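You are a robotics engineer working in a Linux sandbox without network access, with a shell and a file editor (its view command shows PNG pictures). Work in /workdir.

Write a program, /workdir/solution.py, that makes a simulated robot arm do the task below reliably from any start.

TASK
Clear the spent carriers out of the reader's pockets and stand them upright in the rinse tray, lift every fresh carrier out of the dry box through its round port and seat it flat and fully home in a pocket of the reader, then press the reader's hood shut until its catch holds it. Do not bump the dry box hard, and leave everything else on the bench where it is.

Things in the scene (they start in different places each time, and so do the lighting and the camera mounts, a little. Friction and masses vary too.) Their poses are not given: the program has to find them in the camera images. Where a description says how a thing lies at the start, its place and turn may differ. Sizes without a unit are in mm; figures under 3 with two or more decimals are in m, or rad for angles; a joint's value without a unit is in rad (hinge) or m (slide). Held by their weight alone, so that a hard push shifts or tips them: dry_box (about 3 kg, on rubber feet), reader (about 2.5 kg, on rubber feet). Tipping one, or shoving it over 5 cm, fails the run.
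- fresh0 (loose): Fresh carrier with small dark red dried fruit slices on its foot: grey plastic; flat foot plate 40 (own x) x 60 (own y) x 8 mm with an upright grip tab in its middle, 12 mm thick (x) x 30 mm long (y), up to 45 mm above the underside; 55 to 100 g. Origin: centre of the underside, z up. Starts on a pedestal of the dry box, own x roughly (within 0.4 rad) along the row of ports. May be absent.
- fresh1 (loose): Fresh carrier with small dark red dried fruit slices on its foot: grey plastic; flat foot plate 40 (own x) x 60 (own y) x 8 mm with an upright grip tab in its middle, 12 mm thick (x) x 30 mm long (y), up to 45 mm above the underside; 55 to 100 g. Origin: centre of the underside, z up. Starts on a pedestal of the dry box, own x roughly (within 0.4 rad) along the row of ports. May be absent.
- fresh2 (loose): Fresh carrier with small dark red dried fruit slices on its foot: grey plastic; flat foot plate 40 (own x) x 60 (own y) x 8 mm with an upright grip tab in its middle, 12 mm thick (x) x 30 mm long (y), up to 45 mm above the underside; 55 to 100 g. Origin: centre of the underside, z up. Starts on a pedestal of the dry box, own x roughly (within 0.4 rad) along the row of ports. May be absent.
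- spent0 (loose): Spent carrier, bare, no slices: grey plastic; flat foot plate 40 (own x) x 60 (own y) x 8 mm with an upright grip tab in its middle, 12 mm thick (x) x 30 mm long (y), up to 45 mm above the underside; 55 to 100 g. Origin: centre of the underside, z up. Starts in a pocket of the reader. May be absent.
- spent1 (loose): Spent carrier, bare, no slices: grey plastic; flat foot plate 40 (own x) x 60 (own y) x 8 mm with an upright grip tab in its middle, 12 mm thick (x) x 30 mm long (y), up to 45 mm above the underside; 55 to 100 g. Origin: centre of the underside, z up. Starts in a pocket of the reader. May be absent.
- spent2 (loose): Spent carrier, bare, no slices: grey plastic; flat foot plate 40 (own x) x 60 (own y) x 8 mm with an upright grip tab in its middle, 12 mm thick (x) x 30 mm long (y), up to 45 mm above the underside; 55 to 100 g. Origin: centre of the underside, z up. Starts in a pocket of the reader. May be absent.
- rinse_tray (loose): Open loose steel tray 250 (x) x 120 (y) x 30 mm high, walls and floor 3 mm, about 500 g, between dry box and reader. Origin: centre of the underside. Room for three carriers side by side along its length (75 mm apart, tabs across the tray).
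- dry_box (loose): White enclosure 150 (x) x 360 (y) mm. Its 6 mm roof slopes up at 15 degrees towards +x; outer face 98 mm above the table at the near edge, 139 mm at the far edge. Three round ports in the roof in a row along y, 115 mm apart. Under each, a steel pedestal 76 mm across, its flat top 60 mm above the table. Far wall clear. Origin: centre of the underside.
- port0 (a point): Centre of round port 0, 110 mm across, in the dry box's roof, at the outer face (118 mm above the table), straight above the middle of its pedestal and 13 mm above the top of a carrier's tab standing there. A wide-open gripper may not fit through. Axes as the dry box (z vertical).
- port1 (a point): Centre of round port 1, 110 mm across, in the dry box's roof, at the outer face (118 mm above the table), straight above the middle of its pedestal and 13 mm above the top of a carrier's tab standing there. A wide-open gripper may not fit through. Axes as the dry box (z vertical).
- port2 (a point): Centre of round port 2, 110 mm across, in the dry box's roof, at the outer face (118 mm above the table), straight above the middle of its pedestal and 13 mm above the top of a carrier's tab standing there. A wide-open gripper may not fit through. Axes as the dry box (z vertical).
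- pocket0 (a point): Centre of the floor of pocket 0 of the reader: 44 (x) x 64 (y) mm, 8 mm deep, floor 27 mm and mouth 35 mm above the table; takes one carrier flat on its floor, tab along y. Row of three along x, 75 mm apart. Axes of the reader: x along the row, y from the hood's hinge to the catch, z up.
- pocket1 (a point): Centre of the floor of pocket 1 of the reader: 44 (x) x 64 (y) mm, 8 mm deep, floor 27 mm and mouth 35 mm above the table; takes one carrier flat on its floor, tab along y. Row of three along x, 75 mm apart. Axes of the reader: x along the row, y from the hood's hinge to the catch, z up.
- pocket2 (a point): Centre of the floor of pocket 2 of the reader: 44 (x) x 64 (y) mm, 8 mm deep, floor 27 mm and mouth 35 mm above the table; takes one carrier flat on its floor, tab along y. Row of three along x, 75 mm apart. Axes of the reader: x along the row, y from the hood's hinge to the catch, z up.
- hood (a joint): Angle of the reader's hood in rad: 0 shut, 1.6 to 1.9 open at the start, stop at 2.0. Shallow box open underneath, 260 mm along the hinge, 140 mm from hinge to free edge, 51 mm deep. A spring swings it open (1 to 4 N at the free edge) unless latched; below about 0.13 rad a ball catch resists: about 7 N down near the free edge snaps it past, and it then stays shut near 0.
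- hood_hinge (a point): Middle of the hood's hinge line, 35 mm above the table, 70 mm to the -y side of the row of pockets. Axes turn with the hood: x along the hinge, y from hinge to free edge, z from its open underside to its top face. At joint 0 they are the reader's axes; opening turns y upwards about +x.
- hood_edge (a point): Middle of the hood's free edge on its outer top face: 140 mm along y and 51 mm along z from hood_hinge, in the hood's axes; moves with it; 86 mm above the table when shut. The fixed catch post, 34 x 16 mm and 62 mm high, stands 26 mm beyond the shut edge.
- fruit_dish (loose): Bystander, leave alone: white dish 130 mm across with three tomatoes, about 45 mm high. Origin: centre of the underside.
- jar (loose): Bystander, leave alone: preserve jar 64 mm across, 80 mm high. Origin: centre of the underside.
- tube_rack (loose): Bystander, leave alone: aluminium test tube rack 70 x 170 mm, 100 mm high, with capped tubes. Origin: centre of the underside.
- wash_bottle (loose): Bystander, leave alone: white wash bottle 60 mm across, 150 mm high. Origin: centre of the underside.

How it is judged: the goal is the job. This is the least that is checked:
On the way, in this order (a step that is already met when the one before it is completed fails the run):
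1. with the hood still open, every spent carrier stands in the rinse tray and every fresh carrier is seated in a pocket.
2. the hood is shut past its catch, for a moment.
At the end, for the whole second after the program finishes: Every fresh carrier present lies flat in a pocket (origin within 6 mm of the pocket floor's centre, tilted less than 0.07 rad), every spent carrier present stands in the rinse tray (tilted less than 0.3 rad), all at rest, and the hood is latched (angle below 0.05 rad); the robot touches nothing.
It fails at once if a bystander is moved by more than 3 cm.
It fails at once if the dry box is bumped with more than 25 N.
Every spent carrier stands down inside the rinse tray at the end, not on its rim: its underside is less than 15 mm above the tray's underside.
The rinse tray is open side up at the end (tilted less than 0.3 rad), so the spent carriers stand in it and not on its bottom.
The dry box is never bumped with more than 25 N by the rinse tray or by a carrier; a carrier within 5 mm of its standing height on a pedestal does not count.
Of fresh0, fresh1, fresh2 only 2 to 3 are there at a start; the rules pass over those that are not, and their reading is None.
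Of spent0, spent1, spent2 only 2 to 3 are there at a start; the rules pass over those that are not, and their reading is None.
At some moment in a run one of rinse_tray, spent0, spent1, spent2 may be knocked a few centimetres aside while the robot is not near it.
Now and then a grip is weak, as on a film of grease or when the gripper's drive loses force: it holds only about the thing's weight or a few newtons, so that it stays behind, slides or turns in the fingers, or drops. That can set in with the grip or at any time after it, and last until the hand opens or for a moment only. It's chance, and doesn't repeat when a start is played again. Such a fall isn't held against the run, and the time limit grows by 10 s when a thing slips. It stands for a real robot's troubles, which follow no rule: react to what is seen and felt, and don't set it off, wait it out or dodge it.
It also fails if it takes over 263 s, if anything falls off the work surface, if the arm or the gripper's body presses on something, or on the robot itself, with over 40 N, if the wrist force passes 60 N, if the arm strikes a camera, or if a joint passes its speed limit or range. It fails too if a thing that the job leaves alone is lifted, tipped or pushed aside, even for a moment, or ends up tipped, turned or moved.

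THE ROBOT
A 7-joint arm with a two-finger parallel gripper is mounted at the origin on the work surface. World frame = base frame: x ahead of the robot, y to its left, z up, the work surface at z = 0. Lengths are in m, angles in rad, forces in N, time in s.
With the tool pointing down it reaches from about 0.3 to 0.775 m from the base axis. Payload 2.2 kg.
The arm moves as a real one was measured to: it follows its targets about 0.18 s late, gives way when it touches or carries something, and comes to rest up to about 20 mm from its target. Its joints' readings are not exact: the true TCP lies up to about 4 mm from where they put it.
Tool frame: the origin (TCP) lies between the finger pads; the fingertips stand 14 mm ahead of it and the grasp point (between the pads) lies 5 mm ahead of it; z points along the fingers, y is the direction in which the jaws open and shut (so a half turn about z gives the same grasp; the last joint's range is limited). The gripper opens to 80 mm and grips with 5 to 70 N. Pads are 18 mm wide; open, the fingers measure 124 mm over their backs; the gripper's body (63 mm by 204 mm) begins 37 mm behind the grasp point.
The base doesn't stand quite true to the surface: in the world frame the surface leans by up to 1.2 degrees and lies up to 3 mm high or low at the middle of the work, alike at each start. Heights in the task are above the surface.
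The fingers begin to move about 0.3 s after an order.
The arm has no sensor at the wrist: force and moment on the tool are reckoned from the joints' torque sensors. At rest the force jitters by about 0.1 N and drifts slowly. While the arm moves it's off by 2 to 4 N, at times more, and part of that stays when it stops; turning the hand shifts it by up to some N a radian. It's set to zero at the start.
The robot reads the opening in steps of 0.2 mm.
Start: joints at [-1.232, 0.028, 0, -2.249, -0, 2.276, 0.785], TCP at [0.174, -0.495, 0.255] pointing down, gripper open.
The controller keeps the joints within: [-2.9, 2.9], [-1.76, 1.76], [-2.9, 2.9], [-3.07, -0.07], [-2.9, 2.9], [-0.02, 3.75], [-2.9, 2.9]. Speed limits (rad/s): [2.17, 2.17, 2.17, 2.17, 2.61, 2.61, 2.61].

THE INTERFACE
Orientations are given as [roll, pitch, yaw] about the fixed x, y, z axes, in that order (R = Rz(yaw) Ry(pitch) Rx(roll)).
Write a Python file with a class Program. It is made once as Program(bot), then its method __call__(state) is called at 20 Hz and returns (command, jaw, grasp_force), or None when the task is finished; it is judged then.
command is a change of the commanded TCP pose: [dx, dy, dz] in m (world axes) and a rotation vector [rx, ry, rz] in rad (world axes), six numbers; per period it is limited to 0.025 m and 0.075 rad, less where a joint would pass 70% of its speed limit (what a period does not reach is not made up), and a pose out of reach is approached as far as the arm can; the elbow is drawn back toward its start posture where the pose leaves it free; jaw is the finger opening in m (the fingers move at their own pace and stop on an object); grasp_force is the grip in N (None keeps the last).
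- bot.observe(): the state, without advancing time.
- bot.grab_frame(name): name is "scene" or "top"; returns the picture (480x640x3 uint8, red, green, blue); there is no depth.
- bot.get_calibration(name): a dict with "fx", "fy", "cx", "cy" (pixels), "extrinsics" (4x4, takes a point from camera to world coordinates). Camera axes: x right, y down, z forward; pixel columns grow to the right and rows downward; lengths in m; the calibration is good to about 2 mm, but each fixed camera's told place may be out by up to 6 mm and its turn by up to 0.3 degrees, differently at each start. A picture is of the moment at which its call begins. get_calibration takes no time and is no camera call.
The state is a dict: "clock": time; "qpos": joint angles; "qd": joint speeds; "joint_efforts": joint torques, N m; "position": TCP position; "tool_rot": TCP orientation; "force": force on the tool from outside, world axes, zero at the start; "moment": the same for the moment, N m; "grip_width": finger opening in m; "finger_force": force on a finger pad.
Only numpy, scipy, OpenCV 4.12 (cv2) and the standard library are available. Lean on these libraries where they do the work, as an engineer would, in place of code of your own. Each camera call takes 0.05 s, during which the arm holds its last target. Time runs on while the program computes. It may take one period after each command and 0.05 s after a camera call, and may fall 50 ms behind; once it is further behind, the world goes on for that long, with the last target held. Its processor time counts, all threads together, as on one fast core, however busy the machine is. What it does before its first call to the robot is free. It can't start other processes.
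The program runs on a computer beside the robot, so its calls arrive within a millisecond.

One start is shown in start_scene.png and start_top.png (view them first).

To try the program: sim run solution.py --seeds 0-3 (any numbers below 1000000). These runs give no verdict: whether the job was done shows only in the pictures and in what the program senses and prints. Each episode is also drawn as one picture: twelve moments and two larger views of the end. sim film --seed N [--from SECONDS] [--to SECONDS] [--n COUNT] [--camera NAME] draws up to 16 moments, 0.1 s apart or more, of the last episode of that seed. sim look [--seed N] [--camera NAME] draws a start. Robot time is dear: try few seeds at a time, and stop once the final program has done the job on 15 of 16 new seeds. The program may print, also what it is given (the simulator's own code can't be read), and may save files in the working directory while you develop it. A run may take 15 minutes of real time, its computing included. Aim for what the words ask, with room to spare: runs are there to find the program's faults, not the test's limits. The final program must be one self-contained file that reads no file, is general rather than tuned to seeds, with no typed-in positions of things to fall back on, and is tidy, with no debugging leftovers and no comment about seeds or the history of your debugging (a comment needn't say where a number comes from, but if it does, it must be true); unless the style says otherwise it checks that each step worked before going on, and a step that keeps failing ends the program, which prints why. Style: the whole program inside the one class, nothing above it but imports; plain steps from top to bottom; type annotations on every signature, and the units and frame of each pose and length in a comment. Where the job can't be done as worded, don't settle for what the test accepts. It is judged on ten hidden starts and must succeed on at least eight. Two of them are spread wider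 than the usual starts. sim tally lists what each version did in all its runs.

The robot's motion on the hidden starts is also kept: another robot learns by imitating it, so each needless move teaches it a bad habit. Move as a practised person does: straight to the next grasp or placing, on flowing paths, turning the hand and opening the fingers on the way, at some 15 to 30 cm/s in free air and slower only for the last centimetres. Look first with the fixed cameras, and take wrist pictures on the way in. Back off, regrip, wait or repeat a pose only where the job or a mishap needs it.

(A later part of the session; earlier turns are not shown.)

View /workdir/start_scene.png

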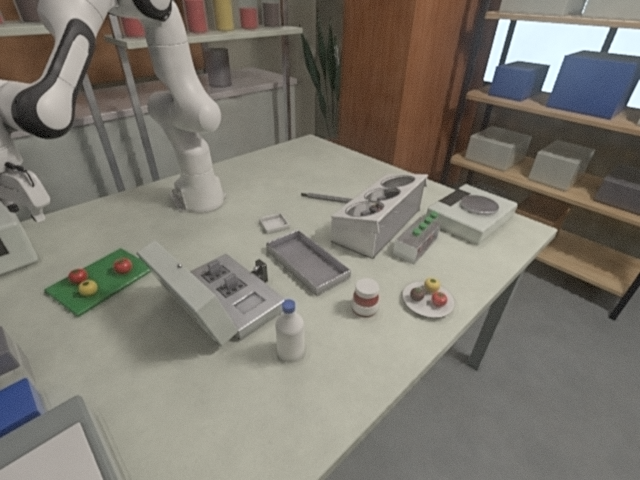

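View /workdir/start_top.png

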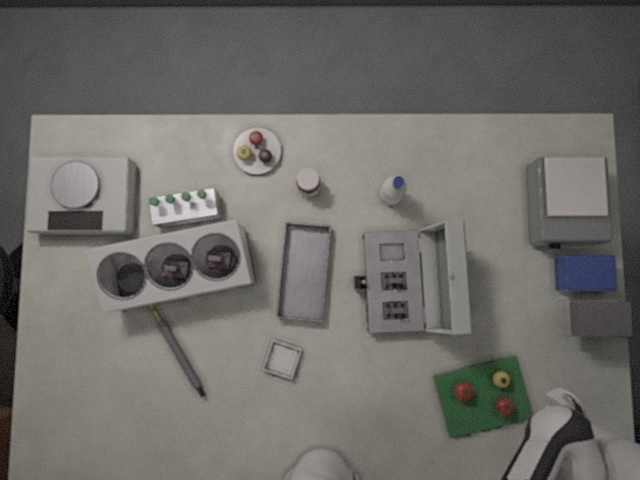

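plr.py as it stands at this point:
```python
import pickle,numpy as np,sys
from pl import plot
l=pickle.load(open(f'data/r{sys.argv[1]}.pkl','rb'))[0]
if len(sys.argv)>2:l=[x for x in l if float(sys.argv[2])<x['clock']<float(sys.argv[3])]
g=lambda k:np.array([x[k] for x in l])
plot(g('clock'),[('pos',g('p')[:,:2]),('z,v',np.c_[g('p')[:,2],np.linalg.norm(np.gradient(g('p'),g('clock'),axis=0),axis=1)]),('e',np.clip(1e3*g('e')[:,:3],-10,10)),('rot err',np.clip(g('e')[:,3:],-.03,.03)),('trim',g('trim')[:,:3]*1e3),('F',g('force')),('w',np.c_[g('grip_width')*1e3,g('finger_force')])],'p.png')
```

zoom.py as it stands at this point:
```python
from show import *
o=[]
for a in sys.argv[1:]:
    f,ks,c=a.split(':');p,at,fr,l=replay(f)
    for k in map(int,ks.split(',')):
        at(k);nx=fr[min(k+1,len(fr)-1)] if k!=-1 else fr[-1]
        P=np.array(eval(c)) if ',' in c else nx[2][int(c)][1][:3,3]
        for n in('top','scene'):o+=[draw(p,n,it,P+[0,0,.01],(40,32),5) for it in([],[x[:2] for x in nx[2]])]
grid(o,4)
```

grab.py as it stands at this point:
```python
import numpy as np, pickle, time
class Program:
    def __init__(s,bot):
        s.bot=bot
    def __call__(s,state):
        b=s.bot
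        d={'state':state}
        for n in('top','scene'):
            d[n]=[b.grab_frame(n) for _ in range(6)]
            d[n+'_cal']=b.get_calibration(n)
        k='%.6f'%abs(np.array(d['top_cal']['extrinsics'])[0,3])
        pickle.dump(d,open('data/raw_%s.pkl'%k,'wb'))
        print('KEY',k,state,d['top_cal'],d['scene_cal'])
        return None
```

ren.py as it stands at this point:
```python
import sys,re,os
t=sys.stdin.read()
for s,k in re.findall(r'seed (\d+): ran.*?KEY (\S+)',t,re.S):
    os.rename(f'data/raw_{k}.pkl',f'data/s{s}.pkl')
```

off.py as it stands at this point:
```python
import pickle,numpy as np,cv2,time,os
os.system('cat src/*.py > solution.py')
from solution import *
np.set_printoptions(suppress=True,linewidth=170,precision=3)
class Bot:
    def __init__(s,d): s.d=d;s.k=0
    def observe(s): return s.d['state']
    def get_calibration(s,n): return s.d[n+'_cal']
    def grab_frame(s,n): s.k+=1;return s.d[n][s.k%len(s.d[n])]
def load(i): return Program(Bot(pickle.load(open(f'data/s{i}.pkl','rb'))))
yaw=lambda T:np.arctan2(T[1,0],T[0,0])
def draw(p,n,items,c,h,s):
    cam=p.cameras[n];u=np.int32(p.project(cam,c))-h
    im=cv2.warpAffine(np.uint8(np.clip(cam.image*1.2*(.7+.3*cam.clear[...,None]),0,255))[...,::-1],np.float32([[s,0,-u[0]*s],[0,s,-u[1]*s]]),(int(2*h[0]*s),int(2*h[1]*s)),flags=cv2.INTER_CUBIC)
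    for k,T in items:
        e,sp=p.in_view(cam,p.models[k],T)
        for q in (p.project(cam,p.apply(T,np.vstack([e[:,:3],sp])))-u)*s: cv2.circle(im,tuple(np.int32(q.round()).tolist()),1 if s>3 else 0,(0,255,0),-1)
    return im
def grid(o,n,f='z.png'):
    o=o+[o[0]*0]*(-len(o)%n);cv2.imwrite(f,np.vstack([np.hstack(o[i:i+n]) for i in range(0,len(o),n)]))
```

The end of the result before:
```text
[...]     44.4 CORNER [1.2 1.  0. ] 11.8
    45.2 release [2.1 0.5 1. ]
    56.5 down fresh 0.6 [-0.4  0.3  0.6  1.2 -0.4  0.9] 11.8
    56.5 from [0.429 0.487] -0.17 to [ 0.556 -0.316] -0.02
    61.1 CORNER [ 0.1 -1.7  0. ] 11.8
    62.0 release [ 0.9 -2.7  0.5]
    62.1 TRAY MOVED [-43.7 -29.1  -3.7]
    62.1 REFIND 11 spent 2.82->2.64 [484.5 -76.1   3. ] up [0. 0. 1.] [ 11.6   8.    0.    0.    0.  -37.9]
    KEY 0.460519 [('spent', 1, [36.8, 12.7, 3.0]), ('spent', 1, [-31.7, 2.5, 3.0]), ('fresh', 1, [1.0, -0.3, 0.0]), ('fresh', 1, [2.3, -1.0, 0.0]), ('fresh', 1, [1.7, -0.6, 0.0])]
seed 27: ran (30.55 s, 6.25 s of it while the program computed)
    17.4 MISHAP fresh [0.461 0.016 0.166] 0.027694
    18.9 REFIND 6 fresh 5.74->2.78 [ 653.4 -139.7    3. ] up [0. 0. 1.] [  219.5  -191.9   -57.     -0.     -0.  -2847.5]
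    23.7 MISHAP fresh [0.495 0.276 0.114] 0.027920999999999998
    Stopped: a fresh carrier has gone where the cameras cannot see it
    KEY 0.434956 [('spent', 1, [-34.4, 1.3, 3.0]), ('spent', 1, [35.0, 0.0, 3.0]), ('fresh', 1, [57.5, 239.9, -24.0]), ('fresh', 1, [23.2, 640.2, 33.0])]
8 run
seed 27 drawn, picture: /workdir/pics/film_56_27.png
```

```bash
cd /workdir; ls -l data/r24.pkl; for i in 20 21 22 23 25 26 27; do cp data/r$i.pkl keep/a$i.pkl; done; grep -A14 -e 'seed 24: s' -e 'seed 23: r' last.txt | grep -e 'down sp' -e peaks; python3 plr.py 27 5 26; python3 zoom.py keep/a23.pkl:9:2 keep/a25.pkl:4:1 keep/a27.pkl:6:.46,.03,.08 keep/a27.pkl:7:.5,.27,.06; sim film --seed 24 --from 132 --to 150 --n 6 --camera scene
```

View /workdir/z.png

View /workdir/p.png

View /workdir/pics/film_56_24.png

```text
-rw-r--r-- 1 agent agent 67108864 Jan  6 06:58 data/r24.pkl
  peaks (forces smoothed over 0.04 s; joint_speed as a share of its limit): {'wrist_N': 24.7, 'joint_speed': 0.62}
    8.5 down spent -0.1 [ 0.9 -0.9 -0.1 -2.3 -3.  -1.3] 11.6
    15.5 down spent -0.7 [ 1.  -1.3 -0.7 -4.5 -1.6 -1.6] 11.6
    22.2 down spent -0.3 [ 1.8  0.1 -0.3 -0.4 -4.3 -1.8] 11.6
    46.2 down spent 18.0 [ 1.9 -0.1 18.  -2.9 -2.3 -0.6] 11.1
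    52.2 down spent 18.2 [ 0.5  0.3 18.2  0.9 -1.1 -2. ] 11.1
  peaks (forces smoothed over 0.04 s; joint_speed as a share of its limit): {'wrist_N': 19.32, 'joint_speed': 0.58}
    8.8 down spent 0.7 [ 0.5  1.   0.7  1.3 -0.6 -2.2] 11.6
    13.3 down spent 41.5 [  -10.2  -275.6    41.5     1.     -8.1 -1508. ] 5.9
    19.3 down spent 0.6 [ 0.   0.5  0.6 -1.2  0.3  7.7] 11.6
picture: /workdir/pics/part_0_24.png
```

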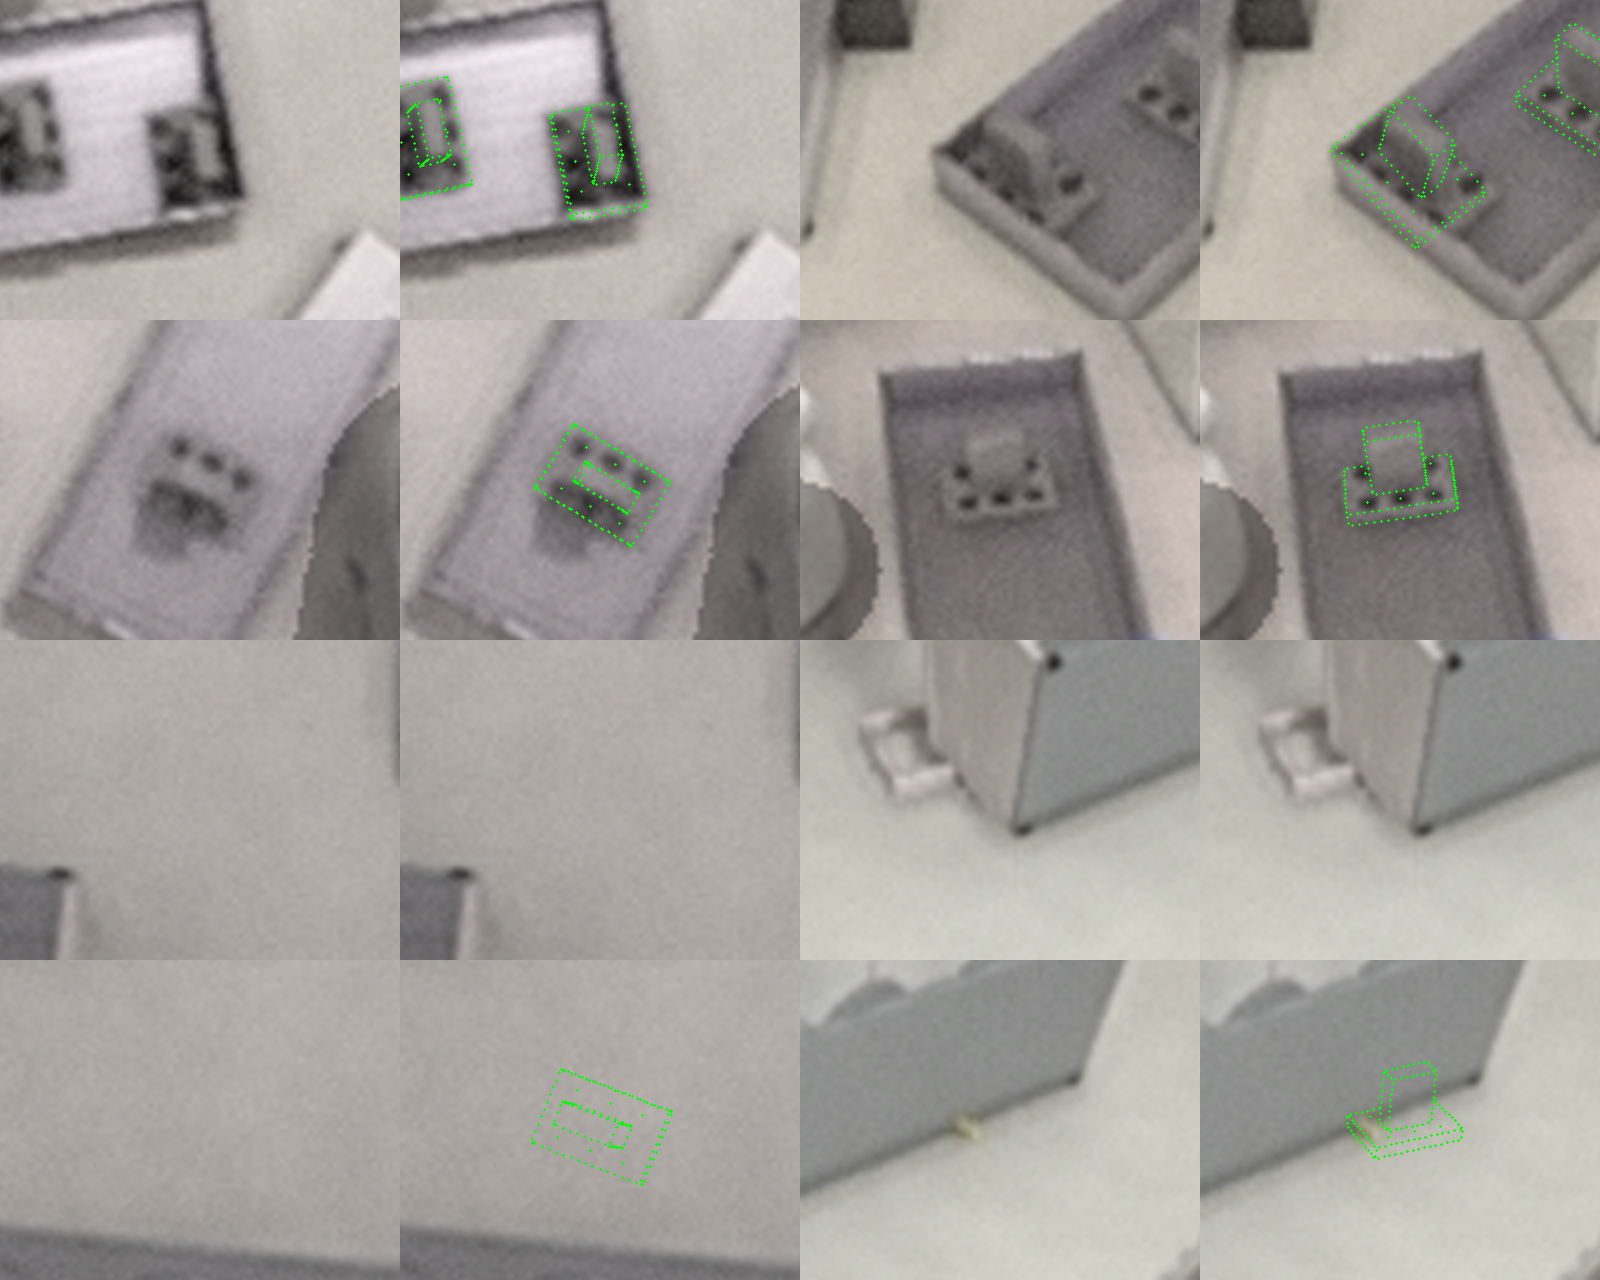

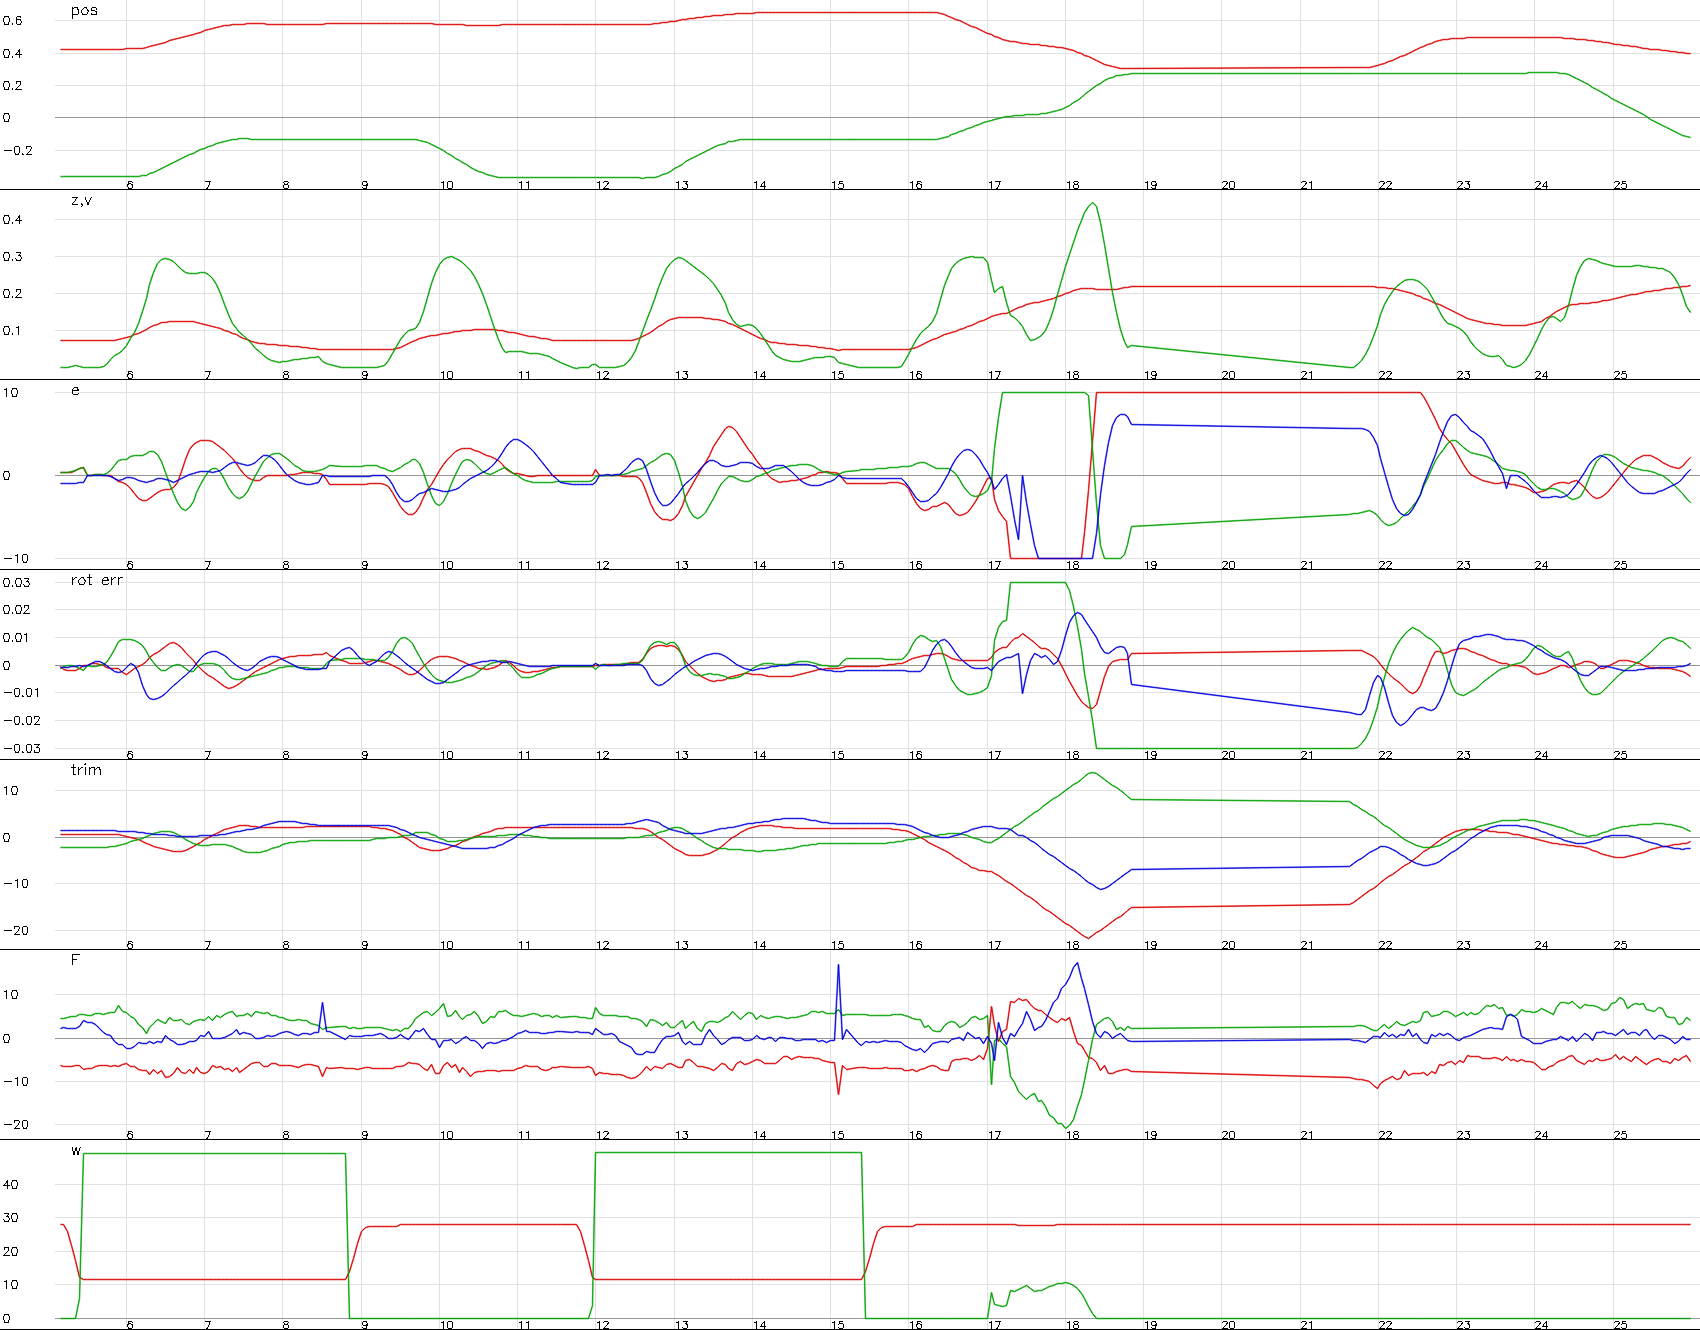

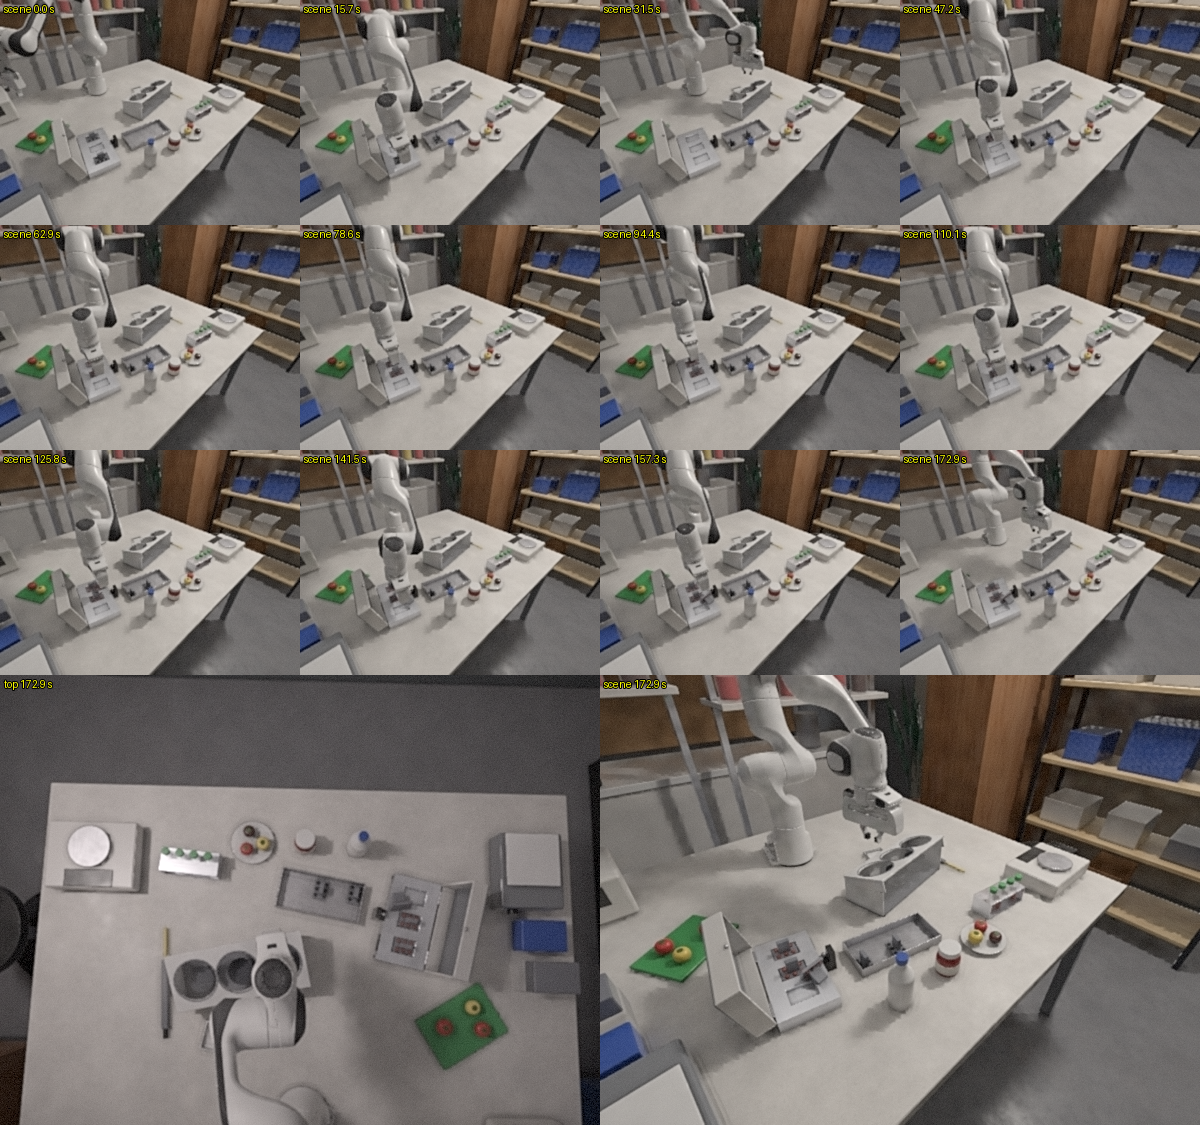

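```bash
cd /workdir; sim run grab.py --seeds 20-49 | python3 ren.py; cat > t7.py <<'E'
from off import *
o=[]
for i in range(20,50):
    p=load(i);p.look(frames=3);p.find_furniture();p.find_carriers();b=p.find_bystanders()
    print(i,np.r_[p.box[:2,3],yaw(p.box)],np.r_[p.reader[:2,3],yaw(p.reader),p.hood_angle],np.r_[p.tray[:2,3],yaw(p.tray),p.tray_score],np.array([p.fit('spent',T,.003,.05,['top'])[0] for T in p.pockets()]+[p.fit('fresh',T,.018,1.57,['top'])[0] for T in p.pedestals()]).round(1))
    p.models['b']=SimpleNamespace(edges=np.c_[b,b],spots=np.zeros((0,3)),blocks=np.zeros((0,2,3)))
    o.append(draw(p,'top',[('tray',p.tray),('reader',p.reader),('dry box',p.box),('hood',p.hood_pose(p.hood_angle)),('b',np.eye(4))],np.array([.55,0,.05]),(240,130),.9))
grid(o,4)
E
python3 t7.py
```

View /workdir/z.png

```text
20 [ 0.559  0.242 -0.236] [ 0.484 -0.24   0.094  1.82 ] [ 0.535 -0.05  -0.041  3.11 ] [2.8 3.1 3.4 5.8 1.6 5.8]
21 [0.552 0.396 0.275] [ 0.47  -0.157  0.281  1.84 ] [ 0.441  0.085 -0.151  4.325] [3.8 3.6 1.8 1.2 3.8 3.6]
22 [ 0.524  0.198 -0.019] [ 0.434 -0.364  0.113  1.88 ] [ 0.625 -0.119  0.357  3.065] [4.3 4.5 4.8 5.3 5.3 4.7]
23 [0.556 0.209 0.144] [ 0.437 -0.319 -0.633  1.84 ] [ 0.63  -0.145 -1.381  3.87 ] [5.  4.5 4.3 5.7 5.  5.1]
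24 [ 0.393  0.189 -2.924] [ 0.544 -0.289 -0.217  1.8  ] [ 0.622 -0.057  1.324  2.411] [4.1 1.4 4.  3.6 4.8 6. ]
25 [ 0.526  0.255 -0.356] [ 0.448 -0.292  0.421  1.84 ] [ 0.528 -0.065 -0.511  4.08 ] [3.3 1.3 3.8 3.7 1.2 3.4]
26 [0.435 0.369 0.009] [ 0.471 -0.313 -0.019  1.84 ] [ 0.503 -0.021 -1.143  4.082] [4.  1.3 4.2 4.7 5.1 5. ]
27 [0.464 0.161 2.845] [ 0.504 -0.37  -0.071  1.88 ] [ 0.62  -0.137 -0.06   3.245] [4.1 1.7 3.7 5.2 1.2 5.8]
28 [0.409 0.336 0.044] [ 0.447 -0.267  0.398  1.9  ] [0.627 0.001 1.133 3.56 ] [1.4 4.6 4.8 5.9 6.  1.4]
29 [0.427 0.39  0.164] [ 0.488 -0.231 -0.165  1.84 ] [0.596 0.04  1.579 3.74 ] [4.9 4.8 4.6 1.7 5.4 4.4]
30 [0.483 0.356 0.181] [ 0.51  -0.344 -0.352  1.82 ] [ 0.454 -0.033 -1.571  3.463] [1.2 4.3 4.2 1.4 4.3 4.5]
31 [ 0.426  0.281 -0.116] [ 0.482 -0.319  0.131  1.84 ] [ 0.645  0.02  -0.609  2.431] [4.2 4.4 1.4 5.4 5.4 5.7]
32 [0.429 0.385 0.178] [ 0.532 -0.235  0.458  1.86 ] [ 0.558  0.047 -0.631  4.22 ] [4.6 1.4 4.9 4.1 3.8 4. ]
33 [0.422 0.399 0.124] [ 0.458 -0.259  0.091  1.84 ] [0.439 0.011 0.885 4.572] [4.4 4.4 4.2 1.8 4.8 5.2]
34 [0.584 0.233 0.124] [ 0.415 -0.332  0.151  1.84 ] [ 0.432 -0.063 -0.464  4.378] [1.4 3.8 3.9 1.2 3.1 3.2]
35 [0.523 0.382 0.158] [ 0.443 -0.323  0.151  1.84 ] [ 0.499 -0.06   1.369  4.105] [3.5 3.5 3.6 4.2 4.  3.8]
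36 [0.397 0.349 0.064] [ 0.455 -0.271  0.109  1.8  ] [0.441 0.016 1.527 4.123] [3.9 3.9 1.8 1.3 4.5 5. ]
37 [ 0.566  0.198 -0.496] [ 0.452 -0.331 -0.412  1.82 ] [ 0.506 -0.114  0.115  3.708] [4.6 4.2 4.  6.2 1.4 5.6]
38 [0.509 0.171 0.052] [ 0.522 -0.306  0.293  1.84 ] [ 0.496 -0.113  0.001  3.943] [3.7 3.8 3.9 4.2 4.2 4.1]
39 [0.551 0.269 0.006] [ 0.484 -0.369 -0.465  1.82 ] [ 0.438 -0.116 -0.199  4.08 ] [4.8 4.6 4.4 6.1 5.5 1.8]
40 [ 0.446  0.336 -0.059] [ 0.43  -0.243 -0.341  1.82 ] [ 0.554  0.046 -0.131  4.41 ] [4.1 4.  3.9 4.1 3.5 1.5]
41 [ 0.457  0.251 -0.276] [ 0.453 -0.304 -0.435  1.86 ] [ 0.6   -0.009  0.885  3.844] [4.3 3.6 2.9 5.4 1.7 6. ]
42 [0.425 0.331 0.189] [ 0.386 -0.346  0.248  1.86 ] [ 0.443 -0.041  1.035  4.109] [1.5 3.7 3.7 4.  3.9 3.6]
43 [0.51  0.273 0.26 ] [ 0.522 -0.341 -0.326  1.82 ] [ 0.576 -0.114 -0.495  4.414] [4.4 4.1 1.6 5.9 4.9 6. ]
44 [0.49  0.382 0.041] [ 0.495 -0.205 -0.229  1.84 ] [ 0.64   0.052 -1.288  3.62 ] [1.5 4.1 3.7 1.6 5.7 5. ]
45 [0.505 0.363 0.021] [ 0.53  -0.271 -0.135  1.88 ] [ 0.539 -0.041  0.307  5.599] [4.3 1.6 3.7 1.5 5.9 5.4]
46 [0.505 0.268 0.161] [ 0.508 -0.249  0.304  1.86 ] [ 0.522 -0.023 -0.157  4.434] [3.8 1.5 4.7 6.3 5.7 6.3]
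47 [0.536 0.409 0.321] [ 0.457 -0.316 -0.349  1.88 ] [ 0.551  0.02  -0.584  3.725] [4.8 4.5 4.1 5.  5.5 5.4]
48 [ 0.471  0.378 -0.174] [ 0.458 -0.328 -0.435  1.82 ] [ 0.505 -0.064  1.125  3.141] [4.5 4.1 4.  5.4 5.  1.5]
49 [ 0.556  0.204 -0.136] [ 0.48  -0.321 -0.183  1.82 ] [ 0.438 -0.127  0.057  3.329] [4.4 4.1 4.  1.6 4.2 4.1]
```

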